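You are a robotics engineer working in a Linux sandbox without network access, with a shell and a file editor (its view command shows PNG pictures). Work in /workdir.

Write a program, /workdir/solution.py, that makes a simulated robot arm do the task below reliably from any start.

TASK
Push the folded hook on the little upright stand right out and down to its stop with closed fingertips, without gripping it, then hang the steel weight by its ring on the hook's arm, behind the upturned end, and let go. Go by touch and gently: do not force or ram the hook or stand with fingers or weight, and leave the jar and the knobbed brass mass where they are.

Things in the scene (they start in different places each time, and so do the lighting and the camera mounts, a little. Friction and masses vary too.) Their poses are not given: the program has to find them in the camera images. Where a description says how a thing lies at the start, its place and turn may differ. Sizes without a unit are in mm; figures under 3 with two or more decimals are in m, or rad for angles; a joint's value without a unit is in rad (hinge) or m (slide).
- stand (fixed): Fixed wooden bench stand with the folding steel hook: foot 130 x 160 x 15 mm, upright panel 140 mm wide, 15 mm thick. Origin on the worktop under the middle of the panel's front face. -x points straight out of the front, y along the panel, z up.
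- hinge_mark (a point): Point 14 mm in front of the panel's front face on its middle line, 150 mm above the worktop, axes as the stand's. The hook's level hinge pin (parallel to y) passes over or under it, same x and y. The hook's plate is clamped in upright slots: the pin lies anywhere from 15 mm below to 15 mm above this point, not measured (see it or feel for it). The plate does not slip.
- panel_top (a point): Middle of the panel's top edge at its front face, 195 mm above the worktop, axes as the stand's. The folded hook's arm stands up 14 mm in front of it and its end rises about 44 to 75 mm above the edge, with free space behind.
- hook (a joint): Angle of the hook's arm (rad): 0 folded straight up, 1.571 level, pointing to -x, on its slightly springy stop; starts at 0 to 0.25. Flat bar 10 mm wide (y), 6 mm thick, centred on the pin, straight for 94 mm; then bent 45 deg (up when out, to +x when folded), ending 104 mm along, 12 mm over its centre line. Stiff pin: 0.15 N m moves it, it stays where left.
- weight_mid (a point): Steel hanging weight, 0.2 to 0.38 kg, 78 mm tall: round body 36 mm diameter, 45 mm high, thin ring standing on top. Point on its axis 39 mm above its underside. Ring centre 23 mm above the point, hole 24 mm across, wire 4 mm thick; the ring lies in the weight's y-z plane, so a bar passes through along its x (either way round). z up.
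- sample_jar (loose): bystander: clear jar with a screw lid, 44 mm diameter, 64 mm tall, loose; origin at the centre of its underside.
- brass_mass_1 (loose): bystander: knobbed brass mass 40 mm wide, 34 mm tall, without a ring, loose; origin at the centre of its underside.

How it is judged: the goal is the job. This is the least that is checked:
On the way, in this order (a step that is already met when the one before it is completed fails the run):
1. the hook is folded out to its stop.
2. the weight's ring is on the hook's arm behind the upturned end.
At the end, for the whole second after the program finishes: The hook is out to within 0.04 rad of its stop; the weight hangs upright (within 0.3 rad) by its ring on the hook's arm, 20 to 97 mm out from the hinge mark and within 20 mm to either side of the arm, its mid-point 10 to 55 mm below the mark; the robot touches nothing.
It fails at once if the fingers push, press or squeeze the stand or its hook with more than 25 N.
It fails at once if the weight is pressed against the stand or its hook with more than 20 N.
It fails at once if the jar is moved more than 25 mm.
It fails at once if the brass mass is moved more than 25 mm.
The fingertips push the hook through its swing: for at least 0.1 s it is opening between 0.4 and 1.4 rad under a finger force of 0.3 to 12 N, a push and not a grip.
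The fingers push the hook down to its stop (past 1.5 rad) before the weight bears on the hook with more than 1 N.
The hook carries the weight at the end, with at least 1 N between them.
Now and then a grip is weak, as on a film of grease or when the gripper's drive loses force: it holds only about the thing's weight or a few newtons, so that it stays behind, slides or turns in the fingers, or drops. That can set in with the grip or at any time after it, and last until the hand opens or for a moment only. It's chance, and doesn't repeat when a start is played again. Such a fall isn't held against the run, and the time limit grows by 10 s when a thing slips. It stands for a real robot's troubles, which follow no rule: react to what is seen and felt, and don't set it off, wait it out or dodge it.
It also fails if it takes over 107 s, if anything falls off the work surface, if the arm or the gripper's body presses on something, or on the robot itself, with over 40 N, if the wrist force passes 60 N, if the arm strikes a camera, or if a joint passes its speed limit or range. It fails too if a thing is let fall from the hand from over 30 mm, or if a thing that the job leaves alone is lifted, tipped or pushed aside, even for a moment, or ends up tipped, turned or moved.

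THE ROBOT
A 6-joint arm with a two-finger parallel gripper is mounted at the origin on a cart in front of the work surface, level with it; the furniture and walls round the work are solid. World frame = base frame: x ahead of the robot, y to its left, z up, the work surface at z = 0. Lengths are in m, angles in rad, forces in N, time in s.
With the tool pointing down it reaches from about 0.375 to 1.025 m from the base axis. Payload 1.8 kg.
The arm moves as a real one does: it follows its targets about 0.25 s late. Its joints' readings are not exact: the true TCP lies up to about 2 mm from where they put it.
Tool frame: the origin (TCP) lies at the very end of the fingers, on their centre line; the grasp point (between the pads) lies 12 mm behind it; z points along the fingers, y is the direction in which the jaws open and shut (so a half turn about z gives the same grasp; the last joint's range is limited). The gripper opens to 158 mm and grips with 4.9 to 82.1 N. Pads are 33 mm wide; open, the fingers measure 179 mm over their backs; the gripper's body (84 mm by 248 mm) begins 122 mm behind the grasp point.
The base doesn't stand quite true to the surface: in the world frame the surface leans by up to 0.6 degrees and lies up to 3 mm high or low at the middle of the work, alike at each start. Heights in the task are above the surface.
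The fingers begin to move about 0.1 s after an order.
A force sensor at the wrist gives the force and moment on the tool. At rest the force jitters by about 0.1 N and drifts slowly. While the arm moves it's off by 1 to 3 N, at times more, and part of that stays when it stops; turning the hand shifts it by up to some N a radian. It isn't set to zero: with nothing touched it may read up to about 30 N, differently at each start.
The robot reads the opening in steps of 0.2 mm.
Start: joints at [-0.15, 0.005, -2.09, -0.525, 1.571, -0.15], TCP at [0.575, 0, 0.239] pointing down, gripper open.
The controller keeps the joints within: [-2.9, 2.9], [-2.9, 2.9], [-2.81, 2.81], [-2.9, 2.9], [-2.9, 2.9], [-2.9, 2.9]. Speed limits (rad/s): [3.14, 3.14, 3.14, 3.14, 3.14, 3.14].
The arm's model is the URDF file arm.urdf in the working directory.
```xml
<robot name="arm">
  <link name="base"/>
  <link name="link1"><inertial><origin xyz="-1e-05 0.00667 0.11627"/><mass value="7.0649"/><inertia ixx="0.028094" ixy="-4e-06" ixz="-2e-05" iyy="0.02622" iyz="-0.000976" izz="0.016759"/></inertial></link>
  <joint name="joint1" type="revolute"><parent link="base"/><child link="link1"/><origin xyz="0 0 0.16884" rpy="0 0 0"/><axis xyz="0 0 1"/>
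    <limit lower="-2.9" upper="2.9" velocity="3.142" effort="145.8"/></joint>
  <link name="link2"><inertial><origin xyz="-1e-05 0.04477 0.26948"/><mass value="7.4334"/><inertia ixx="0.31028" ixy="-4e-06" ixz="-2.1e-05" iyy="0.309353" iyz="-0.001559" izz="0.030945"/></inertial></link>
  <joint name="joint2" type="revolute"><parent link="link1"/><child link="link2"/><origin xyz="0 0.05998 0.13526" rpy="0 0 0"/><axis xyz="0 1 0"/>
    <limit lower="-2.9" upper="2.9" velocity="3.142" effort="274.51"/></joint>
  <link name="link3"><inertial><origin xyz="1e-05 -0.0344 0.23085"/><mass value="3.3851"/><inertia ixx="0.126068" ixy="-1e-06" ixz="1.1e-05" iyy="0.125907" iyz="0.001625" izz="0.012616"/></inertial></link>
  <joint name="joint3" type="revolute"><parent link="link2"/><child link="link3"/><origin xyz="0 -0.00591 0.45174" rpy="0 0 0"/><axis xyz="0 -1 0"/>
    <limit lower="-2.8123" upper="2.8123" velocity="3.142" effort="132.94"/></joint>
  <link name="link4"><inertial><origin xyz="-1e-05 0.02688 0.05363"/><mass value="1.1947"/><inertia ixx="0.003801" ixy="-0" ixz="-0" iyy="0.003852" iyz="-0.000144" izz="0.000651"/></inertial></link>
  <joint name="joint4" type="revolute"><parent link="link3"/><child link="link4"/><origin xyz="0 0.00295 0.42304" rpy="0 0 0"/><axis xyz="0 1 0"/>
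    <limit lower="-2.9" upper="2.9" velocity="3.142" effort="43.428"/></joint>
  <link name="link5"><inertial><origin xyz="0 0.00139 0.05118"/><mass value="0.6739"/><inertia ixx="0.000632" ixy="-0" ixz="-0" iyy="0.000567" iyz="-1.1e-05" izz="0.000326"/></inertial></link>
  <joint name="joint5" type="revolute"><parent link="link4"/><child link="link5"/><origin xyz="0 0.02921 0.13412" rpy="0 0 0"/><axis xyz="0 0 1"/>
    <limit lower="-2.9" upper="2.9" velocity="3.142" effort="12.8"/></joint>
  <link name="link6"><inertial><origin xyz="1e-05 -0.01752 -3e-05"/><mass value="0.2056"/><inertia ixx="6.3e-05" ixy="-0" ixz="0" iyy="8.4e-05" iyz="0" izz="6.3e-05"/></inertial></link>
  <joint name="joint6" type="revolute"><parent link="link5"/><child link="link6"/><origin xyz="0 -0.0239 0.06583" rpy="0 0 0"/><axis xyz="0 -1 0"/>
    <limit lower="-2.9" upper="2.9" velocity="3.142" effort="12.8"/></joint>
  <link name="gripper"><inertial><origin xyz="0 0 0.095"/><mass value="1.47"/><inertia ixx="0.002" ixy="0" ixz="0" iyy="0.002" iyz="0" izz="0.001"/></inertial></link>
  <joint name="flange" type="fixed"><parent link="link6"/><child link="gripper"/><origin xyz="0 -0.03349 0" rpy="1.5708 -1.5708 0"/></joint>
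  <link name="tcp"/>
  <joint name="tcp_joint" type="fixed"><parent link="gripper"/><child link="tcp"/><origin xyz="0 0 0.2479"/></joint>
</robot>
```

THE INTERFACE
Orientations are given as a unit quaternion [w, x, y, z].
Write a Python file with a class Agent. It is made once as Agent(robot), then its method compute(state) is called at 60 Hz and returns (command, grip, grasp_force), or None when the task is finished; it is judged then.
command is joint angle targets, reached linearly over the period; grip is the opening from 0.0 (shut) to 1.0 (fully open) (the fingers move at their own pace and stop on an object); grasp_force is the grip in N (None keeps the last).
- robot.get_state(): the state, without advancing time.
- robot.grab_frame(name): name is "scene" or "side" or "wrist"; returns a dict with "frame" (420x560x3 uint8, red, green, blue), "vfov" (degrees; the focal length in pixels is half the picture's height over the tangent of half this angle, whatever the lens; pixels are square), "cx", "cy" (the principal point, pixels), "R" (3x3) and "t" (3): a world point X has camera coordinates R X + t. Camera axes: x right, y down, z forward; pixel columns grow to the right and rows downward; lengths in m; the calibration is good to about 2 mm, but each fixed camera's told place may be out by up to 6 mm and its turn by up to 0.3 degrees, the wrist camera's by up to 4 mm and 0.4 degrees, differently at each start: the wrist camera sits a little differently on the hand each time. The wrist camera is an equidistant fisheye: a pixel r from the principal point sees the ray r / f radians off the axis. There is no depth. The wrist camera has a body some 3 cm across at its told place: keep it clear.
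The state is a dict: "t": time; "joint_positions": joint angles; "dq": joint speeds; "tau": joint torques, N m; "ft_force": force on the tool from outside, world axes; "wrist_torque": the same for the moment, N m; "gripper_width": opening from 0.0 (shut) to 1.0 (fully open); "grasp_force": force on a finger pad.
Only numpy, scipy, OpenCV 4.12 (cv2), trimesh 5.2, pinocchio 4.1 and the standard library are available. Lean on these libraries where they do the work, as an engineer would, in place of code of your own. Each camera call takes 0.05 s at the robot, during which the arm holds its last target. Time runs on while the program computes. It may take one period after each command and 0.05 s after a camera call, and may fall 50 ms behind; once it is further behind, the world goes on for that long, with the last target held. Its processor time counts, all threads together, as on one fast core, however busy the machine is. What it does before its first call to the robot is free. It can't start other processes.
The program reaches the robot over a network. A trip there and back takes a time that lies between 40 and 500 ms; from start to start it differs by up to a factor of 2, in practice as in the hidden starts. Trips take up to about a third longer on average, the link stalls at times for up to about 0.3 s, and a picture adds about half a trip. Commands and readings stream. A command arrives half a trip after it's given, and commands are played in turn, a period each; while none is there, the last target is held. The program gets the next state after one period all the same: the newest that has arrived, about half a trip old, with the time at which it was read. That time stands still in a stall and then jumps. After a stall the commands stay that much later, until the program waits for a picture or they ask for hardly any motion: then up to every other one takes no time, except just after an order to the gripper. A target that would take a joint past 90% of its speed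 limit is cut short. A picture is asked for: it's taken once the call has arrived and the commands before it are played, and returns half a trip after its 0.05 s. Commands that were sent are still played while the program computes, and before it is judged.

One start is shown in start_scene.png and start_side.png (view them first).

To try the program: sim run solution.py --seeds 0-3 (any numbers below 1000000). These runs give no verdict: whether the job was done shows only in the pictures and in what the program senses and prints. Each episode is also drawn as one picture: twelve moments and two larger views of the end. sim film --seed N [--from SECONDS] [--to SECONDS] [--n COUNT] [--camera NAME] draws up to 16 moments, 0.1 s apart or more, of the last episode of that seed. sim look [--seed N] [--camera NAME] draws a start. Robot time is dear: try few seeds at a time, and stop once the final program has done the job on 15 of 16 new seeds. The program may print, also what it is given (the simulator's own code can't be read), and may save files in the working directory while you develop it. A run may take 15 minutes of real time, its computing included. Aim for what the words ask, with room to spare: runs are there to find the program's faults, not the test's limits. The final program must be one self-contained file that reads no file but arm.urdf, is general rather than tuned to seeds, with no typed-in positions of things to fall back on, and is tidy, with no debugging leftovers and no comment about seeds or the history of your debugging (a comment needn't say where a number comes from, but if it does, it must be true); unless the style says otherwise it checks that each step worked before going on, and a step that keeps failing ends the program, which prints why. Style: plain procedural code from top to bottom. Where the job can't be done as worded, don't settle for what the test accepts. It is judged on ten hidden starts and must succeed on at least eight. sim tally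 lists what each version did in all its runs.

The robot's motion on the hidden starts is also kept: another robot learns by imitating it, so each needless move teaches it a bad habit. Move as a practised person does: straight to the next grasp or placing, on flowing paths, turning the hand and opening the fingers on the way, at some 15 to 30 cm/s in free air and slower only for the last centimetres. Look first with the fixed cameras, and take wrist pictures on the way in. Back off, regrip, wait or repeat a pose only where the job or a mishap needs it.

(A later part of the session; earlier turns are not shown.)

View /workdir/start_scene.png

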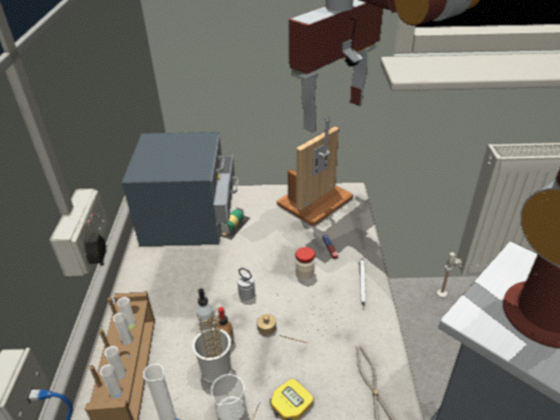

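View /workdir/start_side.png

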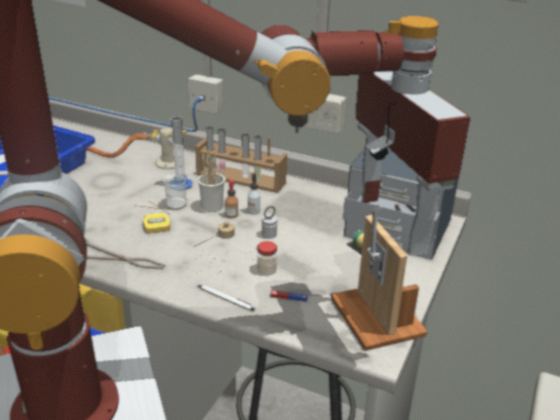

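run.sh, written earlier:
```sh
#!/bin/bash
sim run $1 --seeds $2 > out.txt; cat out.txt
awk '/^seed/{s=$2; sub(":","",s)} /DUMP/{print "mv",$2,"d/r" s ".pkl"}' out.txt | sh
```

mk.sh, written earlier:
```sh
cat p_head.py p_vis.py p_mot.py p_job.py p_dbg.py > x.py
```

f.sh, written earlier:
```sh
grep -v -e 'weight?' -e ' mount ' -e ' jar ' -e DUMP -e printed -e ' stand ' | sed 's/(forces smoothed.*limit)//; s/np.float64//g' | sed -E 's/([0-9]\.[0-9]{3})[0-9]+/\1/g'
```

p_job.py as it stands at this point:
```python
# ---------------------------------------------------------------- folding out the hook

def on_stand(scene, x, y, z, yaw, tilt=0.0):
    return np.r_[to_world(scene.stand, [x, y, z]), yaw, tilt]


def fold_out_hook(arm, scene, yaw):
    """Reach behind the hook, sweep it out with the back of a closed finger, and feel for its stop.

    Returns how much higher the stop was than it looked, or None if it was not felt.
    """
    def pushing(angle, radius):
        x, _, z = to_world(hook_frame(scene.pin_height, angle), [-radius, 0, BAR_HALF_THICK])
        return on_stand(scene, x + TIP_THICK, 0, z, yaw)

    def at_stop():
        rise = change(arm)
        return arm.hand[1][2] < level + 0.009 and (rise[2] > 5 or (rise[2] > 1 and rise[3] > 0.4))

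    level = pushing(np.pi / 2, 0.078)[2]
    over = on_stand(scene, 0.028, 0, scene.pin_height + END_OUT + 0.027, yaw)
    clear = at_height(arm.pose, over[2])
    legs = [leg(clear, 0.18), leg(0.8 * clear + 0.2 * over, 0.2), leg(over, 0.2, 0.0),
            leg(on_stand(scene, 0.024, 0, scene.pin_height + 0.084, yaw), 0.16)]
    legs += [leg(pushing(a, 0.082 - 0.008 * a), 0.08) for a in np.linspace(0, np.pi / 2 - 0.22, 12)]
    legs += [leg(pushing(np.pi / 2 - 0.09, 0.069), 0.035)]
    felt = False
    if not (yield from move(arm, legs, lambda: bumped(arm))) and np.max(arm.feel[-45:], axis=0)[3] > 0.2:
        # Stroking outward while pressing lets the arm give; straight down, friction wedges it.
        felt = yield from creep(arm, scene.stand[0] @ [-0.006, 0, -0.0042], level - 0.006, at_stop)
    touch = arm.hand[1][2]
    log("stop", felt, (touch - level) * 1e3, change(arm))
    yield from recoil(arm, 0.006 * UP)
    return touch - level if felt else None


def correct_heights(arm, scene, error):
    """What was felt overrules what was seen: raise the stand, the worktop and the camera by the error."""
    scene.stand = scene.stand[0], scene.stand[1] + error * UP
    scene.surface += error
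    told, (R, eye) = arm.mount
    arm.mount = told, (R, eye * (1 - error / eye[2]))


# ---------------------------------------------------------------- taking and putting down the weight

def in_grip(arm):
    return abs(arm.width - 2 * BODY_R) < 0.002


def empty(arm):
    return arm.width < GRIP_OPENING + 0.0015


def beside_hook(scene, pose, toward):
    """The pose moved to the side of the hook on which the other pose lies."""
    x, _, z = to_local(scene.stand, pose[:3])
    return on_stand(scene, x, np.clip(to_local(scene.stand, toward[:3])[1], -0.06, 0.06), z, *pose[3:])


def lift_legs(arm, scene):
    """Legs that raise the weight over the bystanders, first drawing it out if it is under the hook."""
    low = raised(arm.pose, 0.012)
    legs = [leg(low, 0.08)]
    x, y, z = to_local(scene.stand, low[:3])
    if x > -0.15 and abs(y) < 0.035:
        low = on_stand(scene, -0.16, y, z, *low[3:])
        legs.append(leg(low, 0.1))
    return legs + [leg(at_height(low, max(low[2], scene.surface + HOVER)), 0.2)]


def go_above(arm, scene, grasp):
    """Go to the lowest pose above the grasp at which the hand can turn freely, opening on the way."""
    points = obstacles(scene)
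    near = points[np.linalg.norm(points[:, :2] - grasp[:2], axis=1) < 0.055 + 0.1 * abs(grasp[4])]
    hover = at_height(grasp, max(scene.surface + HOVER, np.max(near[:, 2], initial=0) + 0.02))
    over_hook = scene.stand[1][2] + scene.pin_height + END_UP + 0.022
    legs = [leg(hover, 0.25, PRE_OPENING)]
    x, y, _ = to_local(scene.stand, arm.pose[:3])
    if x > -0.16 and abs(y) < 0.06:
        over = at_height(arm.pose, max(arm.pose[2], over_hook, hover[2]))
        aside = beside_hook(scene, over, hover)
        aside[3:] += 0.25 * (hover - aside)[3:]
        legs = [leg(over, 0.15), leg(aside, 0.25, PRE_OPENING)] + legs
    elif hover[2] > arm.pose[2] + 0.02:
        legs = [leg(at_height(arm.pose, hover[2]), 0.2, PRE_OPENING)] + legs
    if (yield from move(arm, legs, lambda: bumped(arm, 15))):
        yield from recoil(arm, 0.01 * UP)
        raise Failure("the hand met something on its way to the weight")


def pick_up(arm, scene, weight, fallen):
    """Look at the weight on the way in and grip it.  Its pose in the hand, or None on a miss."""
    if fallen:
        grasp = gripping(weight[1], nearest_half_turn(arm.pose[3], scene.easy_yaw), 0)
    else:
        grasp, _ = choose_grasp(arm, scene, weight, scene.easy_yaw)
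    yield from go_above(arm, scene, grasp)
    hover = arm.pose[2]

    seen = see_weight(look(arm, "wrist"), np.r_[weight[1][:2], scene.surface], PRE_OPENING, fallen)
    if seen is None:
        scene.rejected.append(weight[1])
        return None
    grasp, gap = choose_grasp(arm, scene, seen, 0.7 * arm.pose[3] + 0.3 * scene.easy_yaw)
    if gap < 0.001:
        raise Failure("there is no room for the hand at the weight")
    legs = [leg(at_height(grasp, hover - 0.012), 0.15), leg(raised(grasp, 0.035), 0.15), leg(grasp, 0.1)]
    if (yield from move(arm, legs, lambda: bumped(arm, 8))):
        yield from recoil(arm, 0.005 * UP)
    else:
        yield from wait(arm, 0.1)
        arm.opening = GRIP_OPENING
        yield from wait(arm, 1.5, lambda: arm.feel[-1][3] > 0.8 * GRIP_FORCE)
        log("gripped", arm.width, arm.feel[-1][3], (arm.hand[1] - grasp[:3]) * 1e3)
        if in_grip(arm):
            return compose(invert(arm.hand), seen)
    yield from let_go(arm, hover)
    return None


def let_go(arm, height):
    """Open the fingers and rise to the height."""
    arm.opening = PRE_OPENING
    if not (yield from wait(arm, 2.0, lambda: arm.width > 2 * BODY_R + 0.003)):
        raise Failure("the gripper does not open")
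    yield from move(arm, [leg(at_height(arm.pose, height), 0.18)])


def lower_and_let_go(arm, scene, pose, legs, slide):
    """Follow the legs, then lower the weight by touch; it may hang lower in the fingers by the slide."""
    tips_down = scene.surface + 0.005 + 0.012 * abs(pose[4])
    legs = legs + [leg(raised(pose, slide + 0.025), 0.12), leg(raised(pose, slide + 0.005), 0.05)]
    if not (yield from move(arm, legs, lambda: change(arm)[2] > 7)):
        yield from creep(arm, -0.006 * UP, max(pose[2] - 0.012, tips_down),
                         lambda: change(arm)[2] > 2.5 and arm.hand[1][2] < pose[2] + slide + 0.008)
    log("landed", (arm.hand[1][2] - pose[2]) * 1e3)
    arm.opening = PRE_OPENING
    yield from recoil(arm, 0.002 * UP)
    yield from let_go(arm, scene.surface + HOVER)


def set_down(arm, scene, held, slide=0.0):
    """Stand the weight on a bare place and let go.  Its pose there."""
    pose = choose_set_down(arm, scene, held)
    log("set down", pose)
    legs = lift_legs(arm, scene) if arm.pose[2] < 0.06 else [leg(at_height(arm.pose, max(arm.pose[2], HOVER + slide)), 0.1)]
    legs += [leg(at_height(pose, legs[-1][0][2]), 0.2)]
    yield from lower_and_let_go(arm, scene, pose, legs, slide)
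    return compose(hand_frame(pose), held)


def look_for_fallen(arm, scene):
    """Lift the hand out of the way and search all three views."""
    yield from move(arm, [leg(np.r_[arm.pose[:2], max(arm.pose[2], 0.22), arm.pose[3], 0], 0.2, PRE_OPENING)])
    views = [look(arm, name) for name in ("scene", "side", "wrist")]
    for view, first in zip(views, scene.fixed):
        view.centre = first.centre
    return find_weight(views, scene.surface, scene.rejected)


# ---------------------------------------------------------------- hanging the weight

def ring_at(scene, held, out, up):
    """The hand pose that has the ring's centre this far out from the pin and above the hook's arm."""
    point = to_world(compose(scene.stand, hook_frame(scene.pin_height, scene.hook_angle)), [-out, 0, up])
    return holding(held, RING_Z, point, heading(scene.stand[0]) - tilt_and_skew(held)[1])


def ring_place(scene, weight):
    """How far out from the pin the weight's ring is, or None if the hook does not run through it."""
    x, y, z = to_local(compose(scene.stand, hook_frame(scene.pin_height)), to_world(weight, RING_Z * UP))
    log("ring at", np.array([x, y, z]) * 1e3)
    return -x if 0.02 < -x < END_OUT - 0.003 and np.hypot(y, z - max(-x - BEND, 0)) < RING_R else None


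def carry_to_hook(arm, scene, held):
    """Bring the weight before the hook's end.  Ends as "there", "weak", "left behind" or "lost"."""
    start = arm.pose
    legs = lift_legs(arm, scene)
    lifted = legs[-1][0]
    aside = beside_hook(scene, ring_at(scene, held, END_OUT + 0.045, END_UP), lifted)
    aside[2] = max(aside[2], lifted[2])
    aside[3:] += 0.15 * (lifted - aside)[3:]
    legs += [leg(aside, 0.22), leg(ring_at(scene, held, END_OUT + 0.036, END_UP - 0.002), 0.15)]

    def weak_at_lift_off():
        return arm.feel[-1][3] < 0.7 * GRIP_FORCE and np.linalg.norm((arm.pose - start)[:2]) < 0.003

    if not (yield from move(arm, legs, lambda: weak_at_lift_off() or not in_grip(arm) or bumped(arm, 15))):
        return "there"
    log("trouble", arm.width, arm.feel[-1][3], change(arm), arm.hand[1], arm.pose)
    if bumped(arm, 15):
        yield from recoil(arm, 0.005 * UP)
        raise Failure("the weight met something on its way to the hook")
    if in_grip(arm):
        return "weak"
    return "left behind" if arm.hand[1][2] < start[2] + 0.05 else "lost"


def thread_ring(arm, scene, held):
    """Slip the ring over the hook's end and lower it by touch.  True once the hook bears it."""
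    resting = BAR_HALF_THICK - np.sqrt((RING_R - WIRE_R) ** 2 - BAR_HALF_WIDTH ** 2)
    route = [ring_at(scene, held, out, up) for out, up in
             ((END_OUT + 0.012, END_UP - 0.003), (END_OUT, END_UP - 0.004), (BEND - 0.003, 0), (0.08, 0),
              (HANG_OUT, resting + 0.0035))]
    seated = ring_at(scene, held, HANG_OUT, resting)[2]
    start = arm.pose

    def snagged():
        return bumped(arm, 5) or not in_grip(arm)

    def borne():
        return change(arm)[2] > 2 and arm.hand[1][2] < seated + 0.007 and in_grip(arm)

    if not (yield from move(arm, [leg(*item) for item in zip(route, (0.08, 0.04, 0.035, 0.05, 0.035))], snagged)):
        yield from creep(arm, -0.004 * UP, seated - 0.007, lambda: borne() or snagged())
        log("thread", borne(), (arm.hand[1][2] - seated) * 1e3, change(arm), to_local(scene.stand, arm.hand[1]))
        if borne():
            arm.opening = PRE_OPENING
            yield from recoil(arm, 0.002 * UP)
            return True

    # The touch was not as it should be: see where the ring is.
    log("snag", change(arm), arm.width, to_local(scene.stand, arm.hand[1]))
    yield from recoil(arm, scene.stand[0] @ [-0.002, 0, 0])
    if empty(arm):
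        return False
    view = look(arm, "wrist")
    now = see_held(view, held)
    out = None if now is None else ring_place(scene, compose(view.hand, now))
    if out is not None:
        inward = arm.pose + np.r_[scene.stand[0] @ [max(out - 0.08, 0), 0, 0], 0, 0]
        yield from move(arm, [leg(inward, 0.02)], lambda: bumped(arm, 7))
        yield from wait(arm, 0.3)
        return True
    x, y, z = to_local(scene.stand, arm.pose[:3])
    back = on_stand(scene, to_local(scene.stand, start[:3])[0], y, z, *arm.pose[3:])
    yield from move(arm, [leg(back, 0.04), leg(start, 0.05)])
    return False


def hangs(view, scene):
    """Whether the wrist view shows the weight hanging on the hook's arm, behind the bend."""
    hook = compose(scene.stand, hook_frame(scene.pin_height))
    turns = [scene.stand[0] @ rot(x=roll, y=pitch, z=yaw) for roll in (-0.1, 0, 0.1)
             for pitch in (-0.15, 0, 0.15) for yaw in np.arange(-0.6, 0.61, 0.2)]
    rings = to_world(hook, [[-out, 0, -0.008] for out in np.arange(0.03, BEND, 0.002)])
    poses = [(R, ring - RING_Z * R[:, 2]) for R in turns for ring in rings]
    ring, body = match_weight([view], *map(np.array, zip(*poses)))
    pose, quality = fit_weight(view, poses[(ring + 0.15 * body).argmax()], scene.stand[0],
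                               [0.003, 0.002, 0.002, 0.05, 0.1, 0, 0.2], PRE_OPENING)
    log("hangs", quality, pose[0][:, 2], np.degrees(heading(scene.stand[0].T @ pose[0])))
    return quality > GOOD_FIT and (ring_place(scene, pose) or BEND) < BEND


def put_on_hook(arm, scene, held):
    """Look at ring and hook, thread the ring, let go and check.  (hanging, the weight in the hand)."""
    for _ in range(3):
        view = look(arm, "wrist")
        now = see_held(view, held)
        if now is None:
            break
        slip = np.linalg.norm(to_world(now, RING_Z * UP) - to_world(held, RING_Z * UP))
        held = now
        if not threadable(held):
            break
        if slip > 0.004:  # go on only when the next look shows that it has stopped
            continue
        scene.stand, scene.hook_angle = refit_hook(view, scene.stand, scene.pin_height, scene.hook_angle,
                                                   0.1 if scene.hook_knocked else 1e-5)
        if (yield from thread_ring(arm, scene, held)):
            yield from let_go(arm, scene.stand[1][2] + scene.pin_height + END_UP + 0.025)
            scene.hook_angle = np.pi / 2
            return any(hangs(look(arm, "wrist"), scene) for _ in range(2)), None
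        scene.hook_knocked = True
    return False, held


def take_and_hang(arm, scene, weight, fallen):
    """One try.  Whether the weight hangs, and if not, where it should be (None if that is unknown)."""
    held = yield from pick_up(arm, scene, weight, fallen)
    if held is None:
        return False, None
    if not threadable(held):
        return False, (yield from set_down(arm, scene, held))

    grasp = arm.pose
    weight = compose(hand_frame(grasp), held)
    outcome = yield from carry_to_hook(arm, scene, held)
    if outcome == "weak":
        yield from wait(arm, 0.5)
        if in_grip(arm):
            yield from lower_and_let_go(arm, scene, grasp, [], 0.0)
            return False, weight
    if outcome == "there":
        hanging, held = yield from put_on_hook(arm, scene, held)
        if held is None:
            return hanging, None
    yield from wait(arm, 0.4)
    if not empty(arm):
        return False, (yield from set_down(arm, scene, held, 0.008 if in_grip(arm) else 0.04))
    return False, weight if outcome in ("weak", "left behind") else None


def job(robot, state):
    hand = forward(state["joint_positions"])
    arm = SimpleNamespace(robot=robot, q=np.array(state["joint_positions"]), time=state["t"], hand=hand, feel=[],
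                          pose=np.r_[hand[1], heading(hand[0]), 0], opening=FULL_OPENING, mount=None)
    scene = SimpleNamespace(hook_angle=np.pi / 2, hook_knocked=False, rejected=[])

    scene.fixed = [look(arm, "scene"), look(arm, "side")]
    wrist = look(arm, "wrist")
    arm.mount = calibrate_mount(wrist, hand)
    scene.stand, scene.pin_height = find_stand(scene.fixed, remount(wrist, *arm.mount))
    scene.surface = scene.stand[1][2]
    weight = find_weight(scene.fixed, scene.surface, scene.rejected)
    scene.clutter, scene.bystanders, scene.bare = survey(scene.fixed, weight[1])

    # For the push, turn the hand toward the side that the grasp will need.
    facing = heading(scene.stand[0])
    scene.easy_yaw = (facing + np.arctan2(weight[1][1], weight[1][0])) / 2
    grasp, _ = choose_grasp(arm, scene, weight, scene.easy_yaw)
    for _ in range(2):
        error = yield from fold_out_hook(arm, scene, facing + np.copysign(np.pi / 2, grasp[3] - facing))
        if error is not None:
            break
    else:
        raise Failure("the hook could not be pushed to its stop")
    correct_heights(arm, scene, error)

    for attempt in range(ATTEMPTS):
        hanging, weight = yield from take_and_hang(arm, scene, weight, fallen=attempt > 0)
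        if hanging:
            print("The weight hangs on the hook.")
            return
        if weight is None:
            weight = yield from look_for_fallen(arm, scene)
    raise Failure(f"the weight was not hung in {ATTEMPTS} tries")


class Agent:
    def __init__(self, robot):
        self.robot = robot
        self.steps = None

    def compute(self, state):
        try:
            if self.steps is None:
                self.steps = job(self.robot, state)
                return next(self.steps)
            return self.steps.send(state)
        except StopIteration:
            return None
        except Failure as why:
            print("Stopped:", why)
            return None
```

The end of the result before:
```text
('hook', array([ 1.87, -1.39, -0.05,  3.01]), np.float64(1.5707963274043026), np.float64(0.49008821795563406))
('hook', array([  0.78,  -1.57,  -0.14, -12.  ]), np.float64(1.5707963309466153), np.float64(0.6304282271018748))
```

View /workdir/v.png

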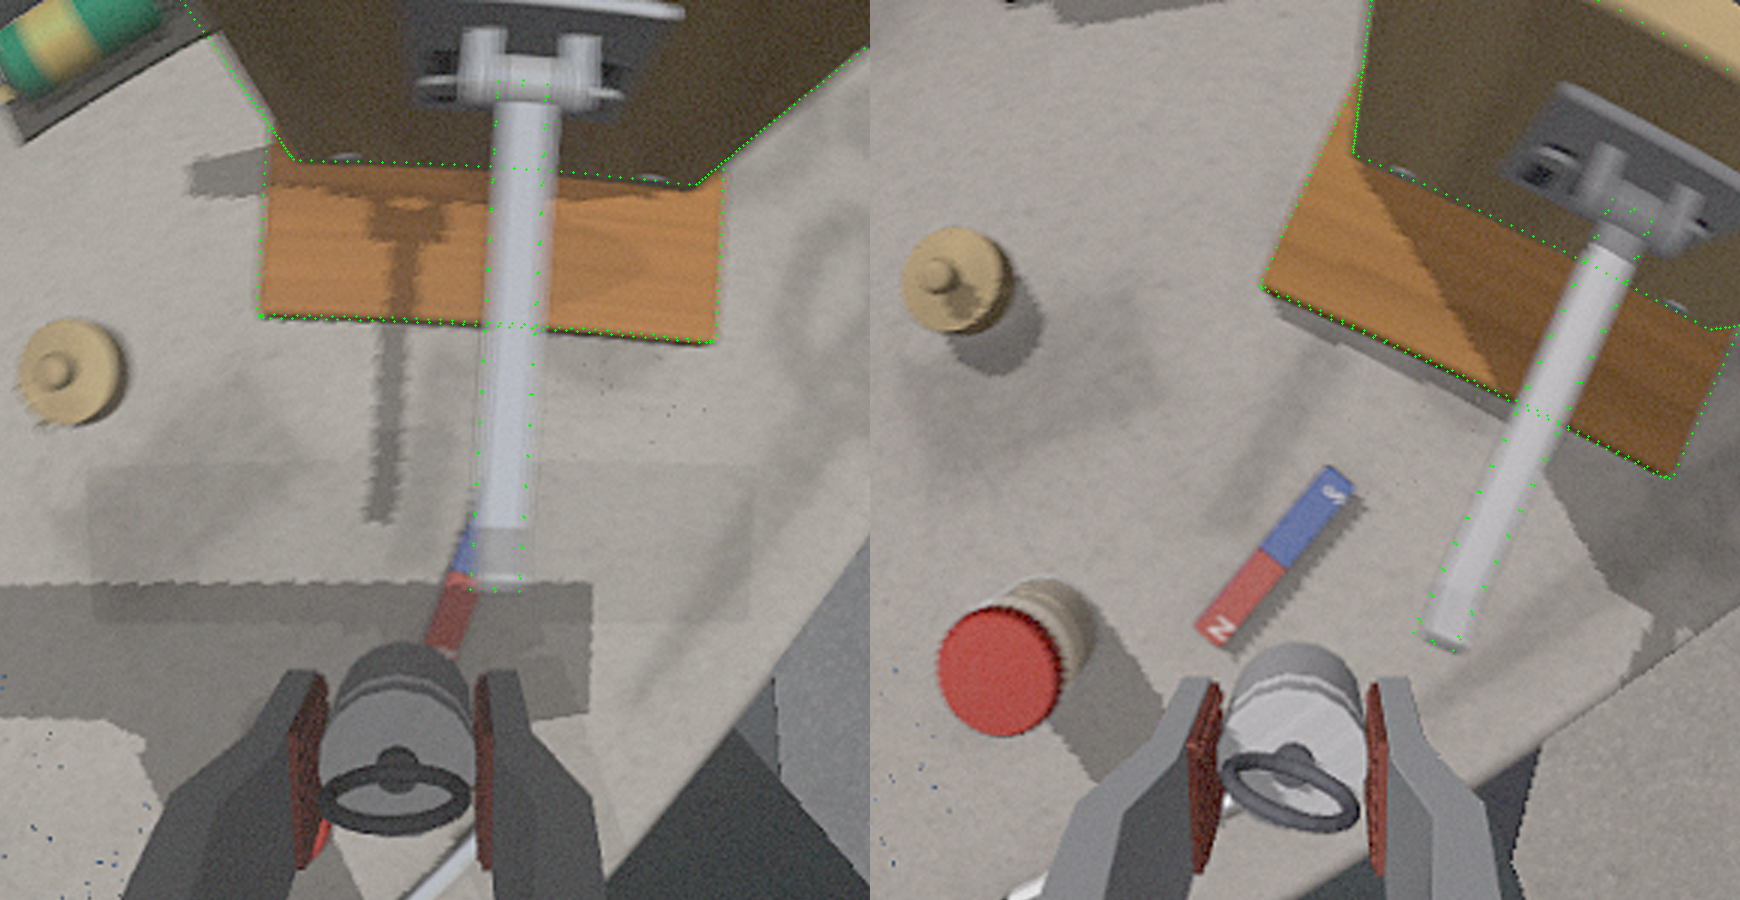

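```bash
cd /workdir; python3 - <<'E'
j=open('p_job.py').read()
j=j.replace('''    for _ in range(3):
        view = look(arm, "wrist")''','''    for _ in range(3):
        yield from wait(arm, 0.2)  # the arm trails its targets, and a moving camera blurs
        view = look(arm, "wrist")''')
j=j.replace('''    hover = arm.pose[2]

''','''    yield from wait(arm, 0.1)
    hover = arm.pose[2]

''')
open('p_job.py','w').write(j)
E
cat > p_drop.py <<'E'
_c2 = Agent.compute
def compute2(self, state):
    out = _c2(self, state)
    g = [l[1] for l in REC["log"] if l[2][0] == KEY]
    if out is not None and g and AFTER <= len(REC["trace"]) - g[0] < AFTER + DUR:
        return out[0], OPEN / 0.158, out[2]
    return out
Agent.compute = compute2
E
cat > drop.sh <<'E'
sh mk.sh; (cat x.py; echo "KEY,AFTER,DUR,OPEN=$1"; cat p_drop.py) > xd.py; ./run.sh xd.py $2 | sh f.sh
E
sh drop.sh '"gripped",85,20,0.045' 0,6,8
```

```text
seed 0: ran (43.22 s, 1.46 s of it while the program computed)
  peaks : {'wrist_N': 12.47, 'joint_speed': 0.81}
    0.00 grasp [ 0.446  0.256  0.018 -1.047  0.   ] 0.02 [0]
    7.61 stop True 0.614 [ 1.634 -0.436  1.047  0.619]
    7.64 grasp [ 0.446  0.256  0.018 -1.047  0.   ] 0.02 [0]
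    9.17 see [445.913 257.714  -1.608] [-0.087  1.714 -0.682] 117.905 [ 0. -0.  1.] [(0.96)]
    9.17 grasp [ 0.446  0.258  0.018 -1.084  0.   ] 0.02 [0]
    11.42 gripped 0.035 20.073 [0.407 0.069 0.941]
    13.37 held [0.571 0.122 0.049] [-0.078 -0.238 -1.131] 0.171
    13.37 held [ 8.415 -0.521 -2.507] [ 0.41  21.975  2.065] 0.307
    17.40 see [439.243  99.157  18.295] [ 9.243 29.157 19.221] -8.183 [-0.142 -0.99  -0.   ] [(0.16), (0.22), (0.18), (0.97), (0.94), (0.33)]
    17.40 grasp [ 0.436  0.08   0.016  1.428 -0.8  ] 0.02 [0]
    21.58 gripped 0.035 19.571 [ 0.928 -0.926  0.938]
    21.58 set down [0.375 0.222 0.019 1.428 0.773]
    27.17 landed -2.050
    29.86 see [377.092 221.413  -1.832] [ 3.092 -2.587 -0.906] 162.355 [ 0. -0.  1.] [(0.93), (0.9), (0.2), (0.39), (0.23), (0.28)]
    29.86 grasp [ 0.377  0.221  0.018 -0.308  0.   ] 0.02 [0]
    33.66 gripped 0.035 20.025 [1.548 0.728 2.542]
    35.60 held [-1.637  1.226  0.894] [0.031 0.197 0.723] 0.918
    35.60 held [-2.413  1.279 -0.819] [ 0.03  -0.111  0.723] 0.905
    35.60 hook [ 0.52  -0.576 -0.033  0.777] 1.570 0.797
    40.05 thread True -0.682 [-0.343 -0.66   2.239  0.   ] [-0.078 -0.     0.109]
    41.26 hangs 0.869 [0.008 0.    1.   ] -0.409
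    41.26 ring at [-66.404   0.134  -8.672]
    The weight hangs on the hook.
seed 6: ran (34.76 s, 1.35 s of it while the program computed)
  peaks : {'wrist_N': 6.59, 'joint_speed': 0.47}
    0.00 grasp [0.48  0.302 0.019 0.698 0.   ] 0.02 [0]
    7.72 stop True -2.121 [1.244 0.277 1.134 0.455]
    7.76 grasp [0.48  0.302 0.019 0.698 0.   ] 0.02 [0]
    9.43 see [478.139 302.163  -3.837] [-1.861  0.163 -0.995] 32.193 [0. 0. 1.] [(0.96)]
    9.43 grasp [0.478 0.302 0.016 0.562 0.   ] 0.02 [0]
    11.47 gripped 0.035 20.176 [ 0.547 -0.05   1.611]
    13.37 trouble 0.038 0.0 [ -0.821  -1.477   0.957 -19.986] [0.441 0.18  0.127] [ 0.433  0.078  0.133 -0.029 -0.001]
    13.78 set down [ 0.502  0.191  0.019 -0.829 -0.001]
    26.45 landed -11.984
    28.23 see [521.306 204.231  -4.38 ] [19.306 12.231 -1.539] 161.985 [-0. -0.  1.] [(0.2), (0.1), (0.12), (0.13), (0.14), (0.09)]
    32.49 see [408.885 117.899  17.087] [12.885 25.899 19.929] -29.455 [-0.492 -0.871 -0.   ] [(0.49), (0.28), (0.27), (0.91), (0.88), (0.71)]
    32.49 grasp [ 0.398  0.099  0.013  1.057 -0.5  ] -0.153 [6]
    Stopped: there is no room for the hand at the weight
seed 8: ran (45.49 s, 2.4 s of it while the program computed)
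  peaks : {'wrist_N': 5.74, 'joint_speed': 0.48}
    0.00 grasp [0.378 0.3   0.017 0.873 0.   ] 0.02 [0]
    6.63 stop True 0.958 [0.419 0.525 1.124 0.56 ]
    6.67 grasp [0.378 0.3   0.017 0.873 0.   ] 0.02 [0]
    8.55 see [377.54  296.928  -2.3  ] [-0.46  -3.072 -0.425] 53.445 [0. 0. 1.] [(0.94)]
    8.55 grasp [0.378 0.297 0.018 0.933 0.   ] 0.02 [0]
    10.58 gripped 0.035 20.003 [-0.31   1.539  1.188]
    12.53 trouble 0.038 0.0 [ -1.268  -0.892   1.272 -19.998] [0.409 0.167 0.108] [ 0.437  0.047  0.109  0.183 -0.001]
    12.93 set down [ 0.495  0.201  0.019  0.183 -0.001]
    25.92 landed -11.958
    27.64 see [537.632 215.232  14.996] [43.632 15.232 16.871] -110.897 [-0.934  0.357  0.   ] [(0.06), (0.07), (0.18), (0.2), (0.21), (0.18)]
    31.82 see [379.416  58.961  -1.11 ] [-12.584 -13.039   0.766] 28.803 [-0.  0.  1.] [(0.29), (0.26), (0.27), (0.25), (0.27), (0.22)]
    37.17 see [334.512 569.296  17.03 ] [28.512  1.296 18.906] -116.900 [-0.892  0.452  0.   ] [(0.31), (0.3), (0.27), (0.38), (0.25), (0.27)]
    41.41 see [477.519 489.826  -2.144] [-6.481 -6.174 -0.269] 109.129 [0. 0. 1.] [(0.38), (0.32), (0.27), (0.34), (0.34), (0.22)]
    Stopped: the weight was not hung in 5 tries
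seed 0 drawn, picture: /workdir/pics/film_38_0.png
seed 6 drawn, picture: /workdir/pics/film_38_6.png
seed 8 drawn, picture: /workdir/pics/film_38_8.png
3 run
```

View /workdir/pics/film_38_0.png

View /workdir/pics/film_38_8.png

View /workdir/pics/film_38_6.png

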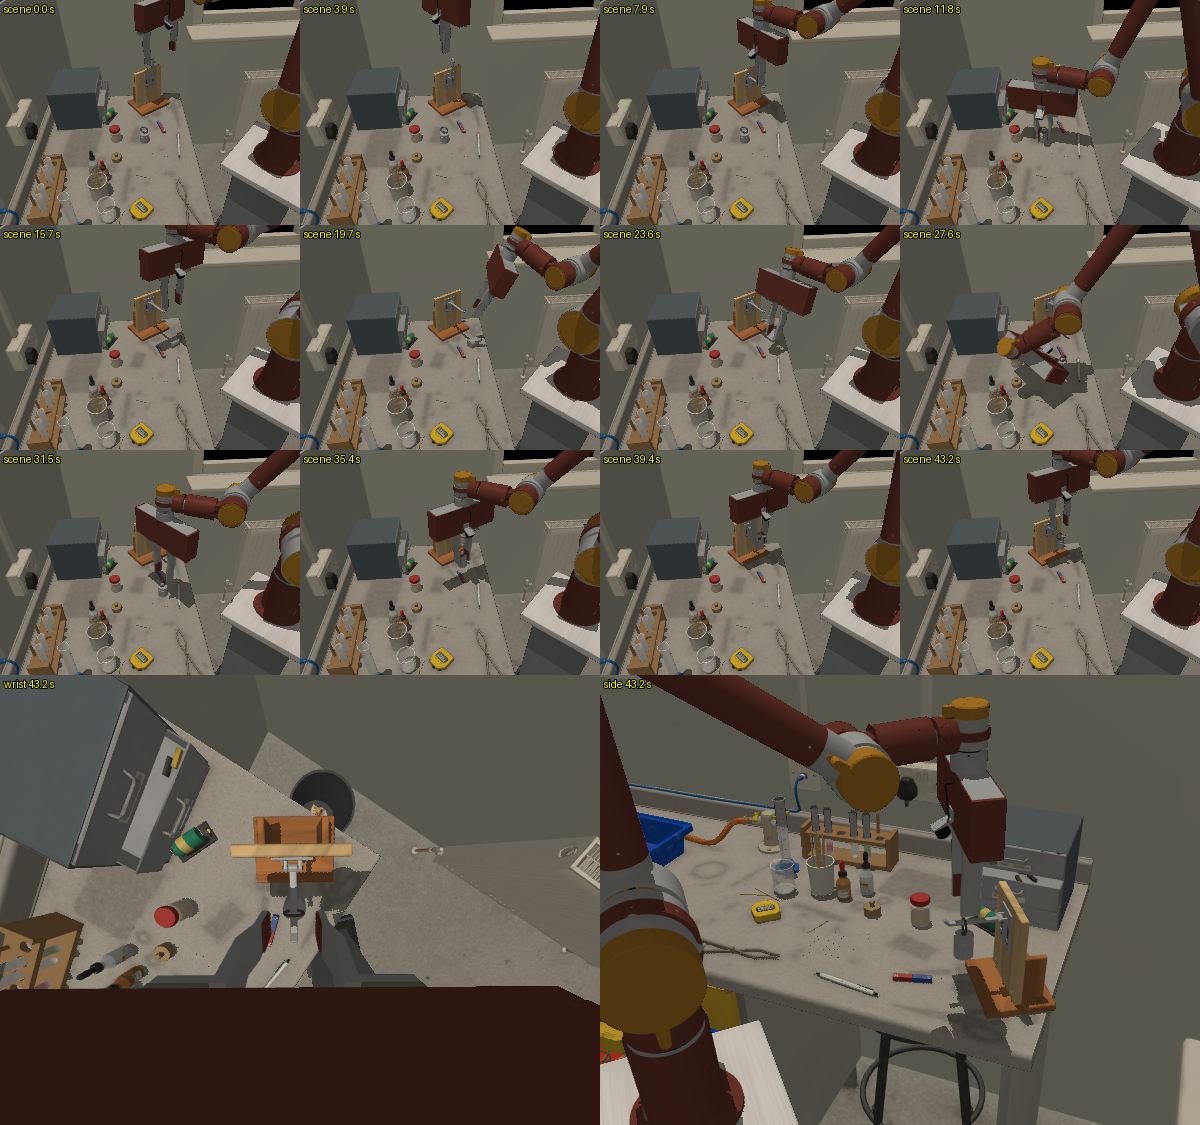

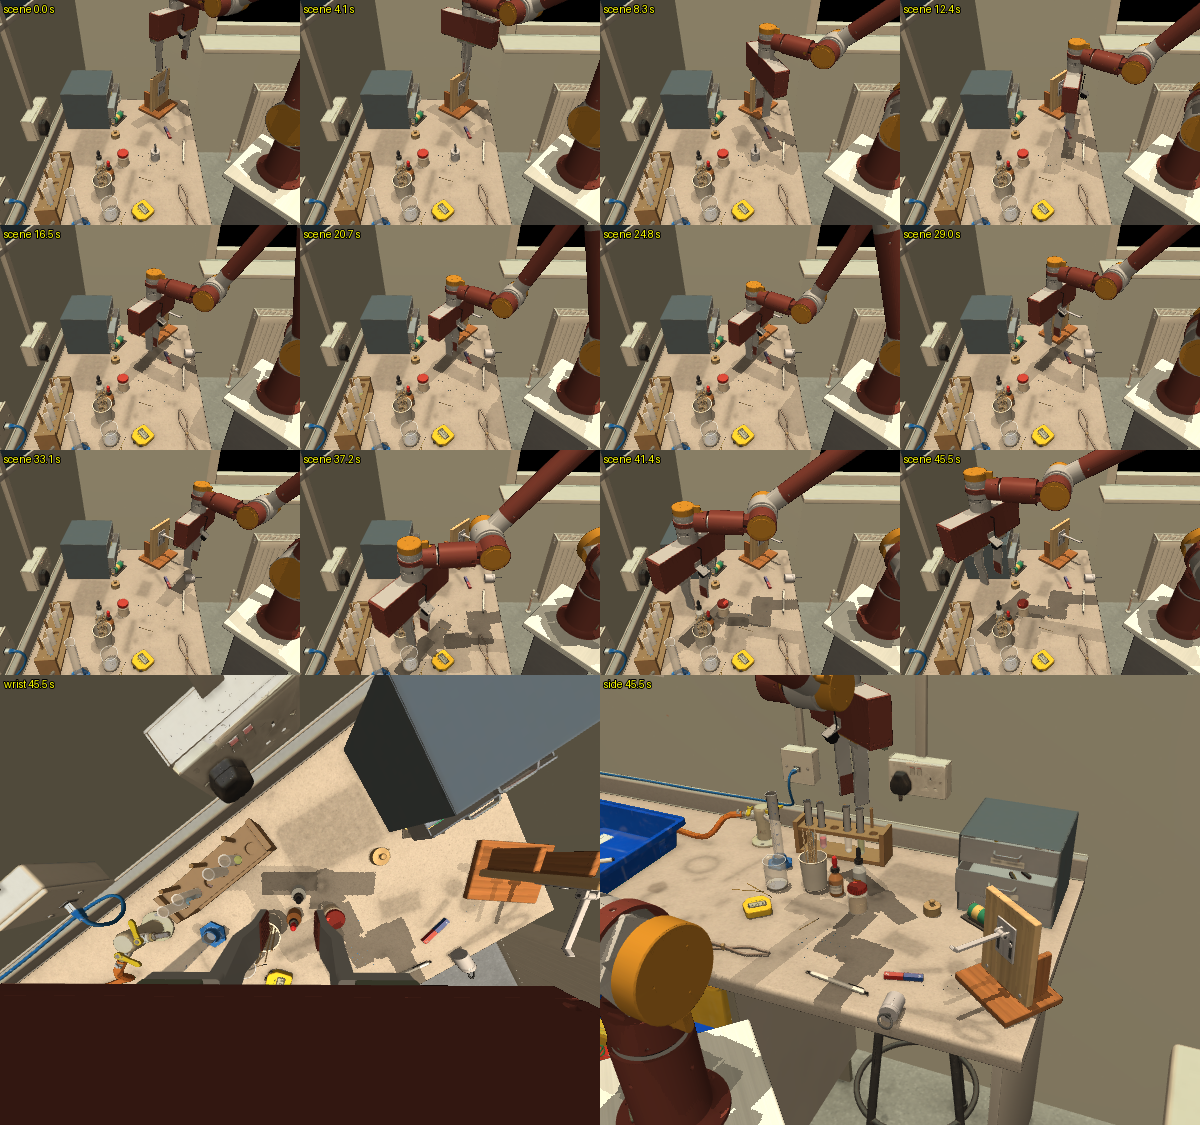

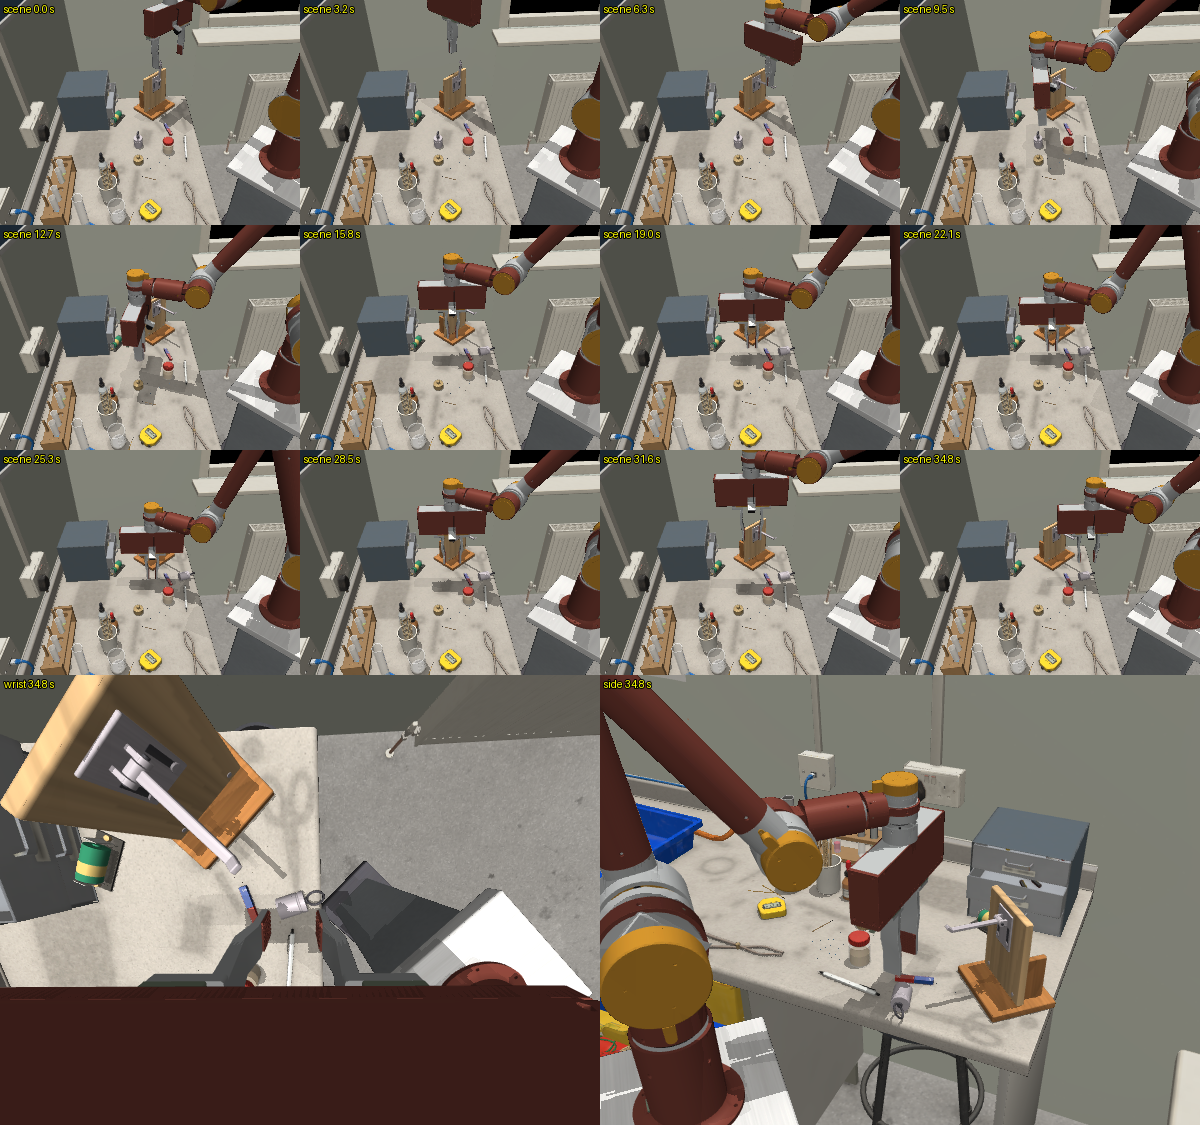

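```bash
cd /workdir; cat > t15.py <<'E'
exec(open('lib.py').read())
r,S,V=views(8)
print([(k,s[0]) for k,s in enumerate(S)])
for l in r['log']:
    if l[2][0]=='  weight?' and 20<l[0]<32: print(l)
ims=[np.hstack([S[k][1]['frame'],np.dstack([steel_mask(V[k])*255]*3).astype('u1')]) for k in (5,6,7,8)]
cv2.imwrite('v.png',np.vstack([np.hstack(ims[:2]),np.hstack(ims[2:])])[...,::-1])
q0=np.array(rec(6)['trace'][-1][14:20]); print(q0)
for yaw,s in((1.057,-1),(1.057-np.pi,1)):
  for lean in(.8,.5,.3):
    q=inverse(np.r_[.398,.099,.013,yaw,s*lean],q0,30); forward(q); print(q,[DATA.oMi[j].translation.copy() for j in (4,5,6)])
E
python3 t15.py
```

View /workdir/v.png

```text
[(0, 'scene'), (1, 'side'), (2, 'wrist'), (3, 'wrist'), (4, 'wrist'), (5, 'scene'), (6, 'side'), (7, 'wrist'), (8, 'wrist'), (9, 'scene'), (10, 'side'), (11, 'wrist'), (12, 'wrist'), (13, 'scene'), (14, 'side'), (15, 'wrist'), (16, 'wrist'), (17, 'scene'), (18, 'side'), (19, 'wrist')]
(29.4417, 1620, ('  weight?', np.float32(0.51), array([ 0.39,  0.07, -0.  ]), np.float64(130.0), np.float32(0.3908419), np.float32(0.002686224), np.float32(0.5726627)))
(29.4417, 1620, ('  weight?', np.float32(0.46), array([ 0.31,  0.57, -0.  ]), np.float64(170.0), np.float32(0.3543217), np.float32(0.010139189), np.float32(0.48963007)))
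(29.4417, 1620, ('  weight?', np.float32(0.42), array([ 0.49,  0.48, -0.  ]), np.float64(59.99999999999999), np.float32(0.29656482), np.float32(0.11886683), np.float32(0.29968804)))
(29.4417, 1620, ('  weight?', np.float32(0.4), array([ 0.7 ,  0.03, -0.  ]), np.float64(89.99999999999999), np.float32(0.2940692), np.float32(0.032219306), np.float32(0.3686895)))
(29.4417, 1620, ('  weight?', np.float32(0.34), array([ 0.68,  0.36, -0.  ]), np.float64(150.0), np.float32(0.29151466), np.float32(0.003865548), np.float32(0.21606058)))
[ 0.01 -0.1  -2.63 -0.96  1.57  0.84]
[-0.59  0.97 -2.89 -2.21  2.37 -1.68] [array([ 0.11, -0.  ,  0.24]), array([ 0.24, -0.06,  0.23]), array([ 0.3 , -0.08,  0.21])]
[-0.35  0.7  -2.87 -2.09  2.06 -1.39] [array([0.13, 0.01, 0.26]), array([ 0.26, -0.01,  0.28]), array([ 0.33, -0.02,  0.26])]
[-0.19  0.49 -2.81 -1.83  1.85 -1.23] [array([0.15, 0.03, 0.28]), array([0.29, 0.03, 0.3 ]), array([0.36, 0.03, 0.28])]
[-0.59  0.97 -2.89 -2.21  2.37  1.46] [array([ 0.11, -0.  ,  0.24]), array([ 0.24, -0.06,  0.23]), array([ 0.3 , -0.08,  0.21])]
[-0.35  0.7  -2.87 -2.09  2.06  1.75] [array([0.13, 0.01, 0.26]), array([ 0.26, -0.01,  0.28]), array([ 0.33, -0.02,  0.26])]
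[-0.19  0.49 -2.81 -1.83  1.85  1.91] [array([0.15, 0.03, 0.28]), array([0.29, 0.03, 0.3 ]), array([0.36, 0.03, 0.28])]
```

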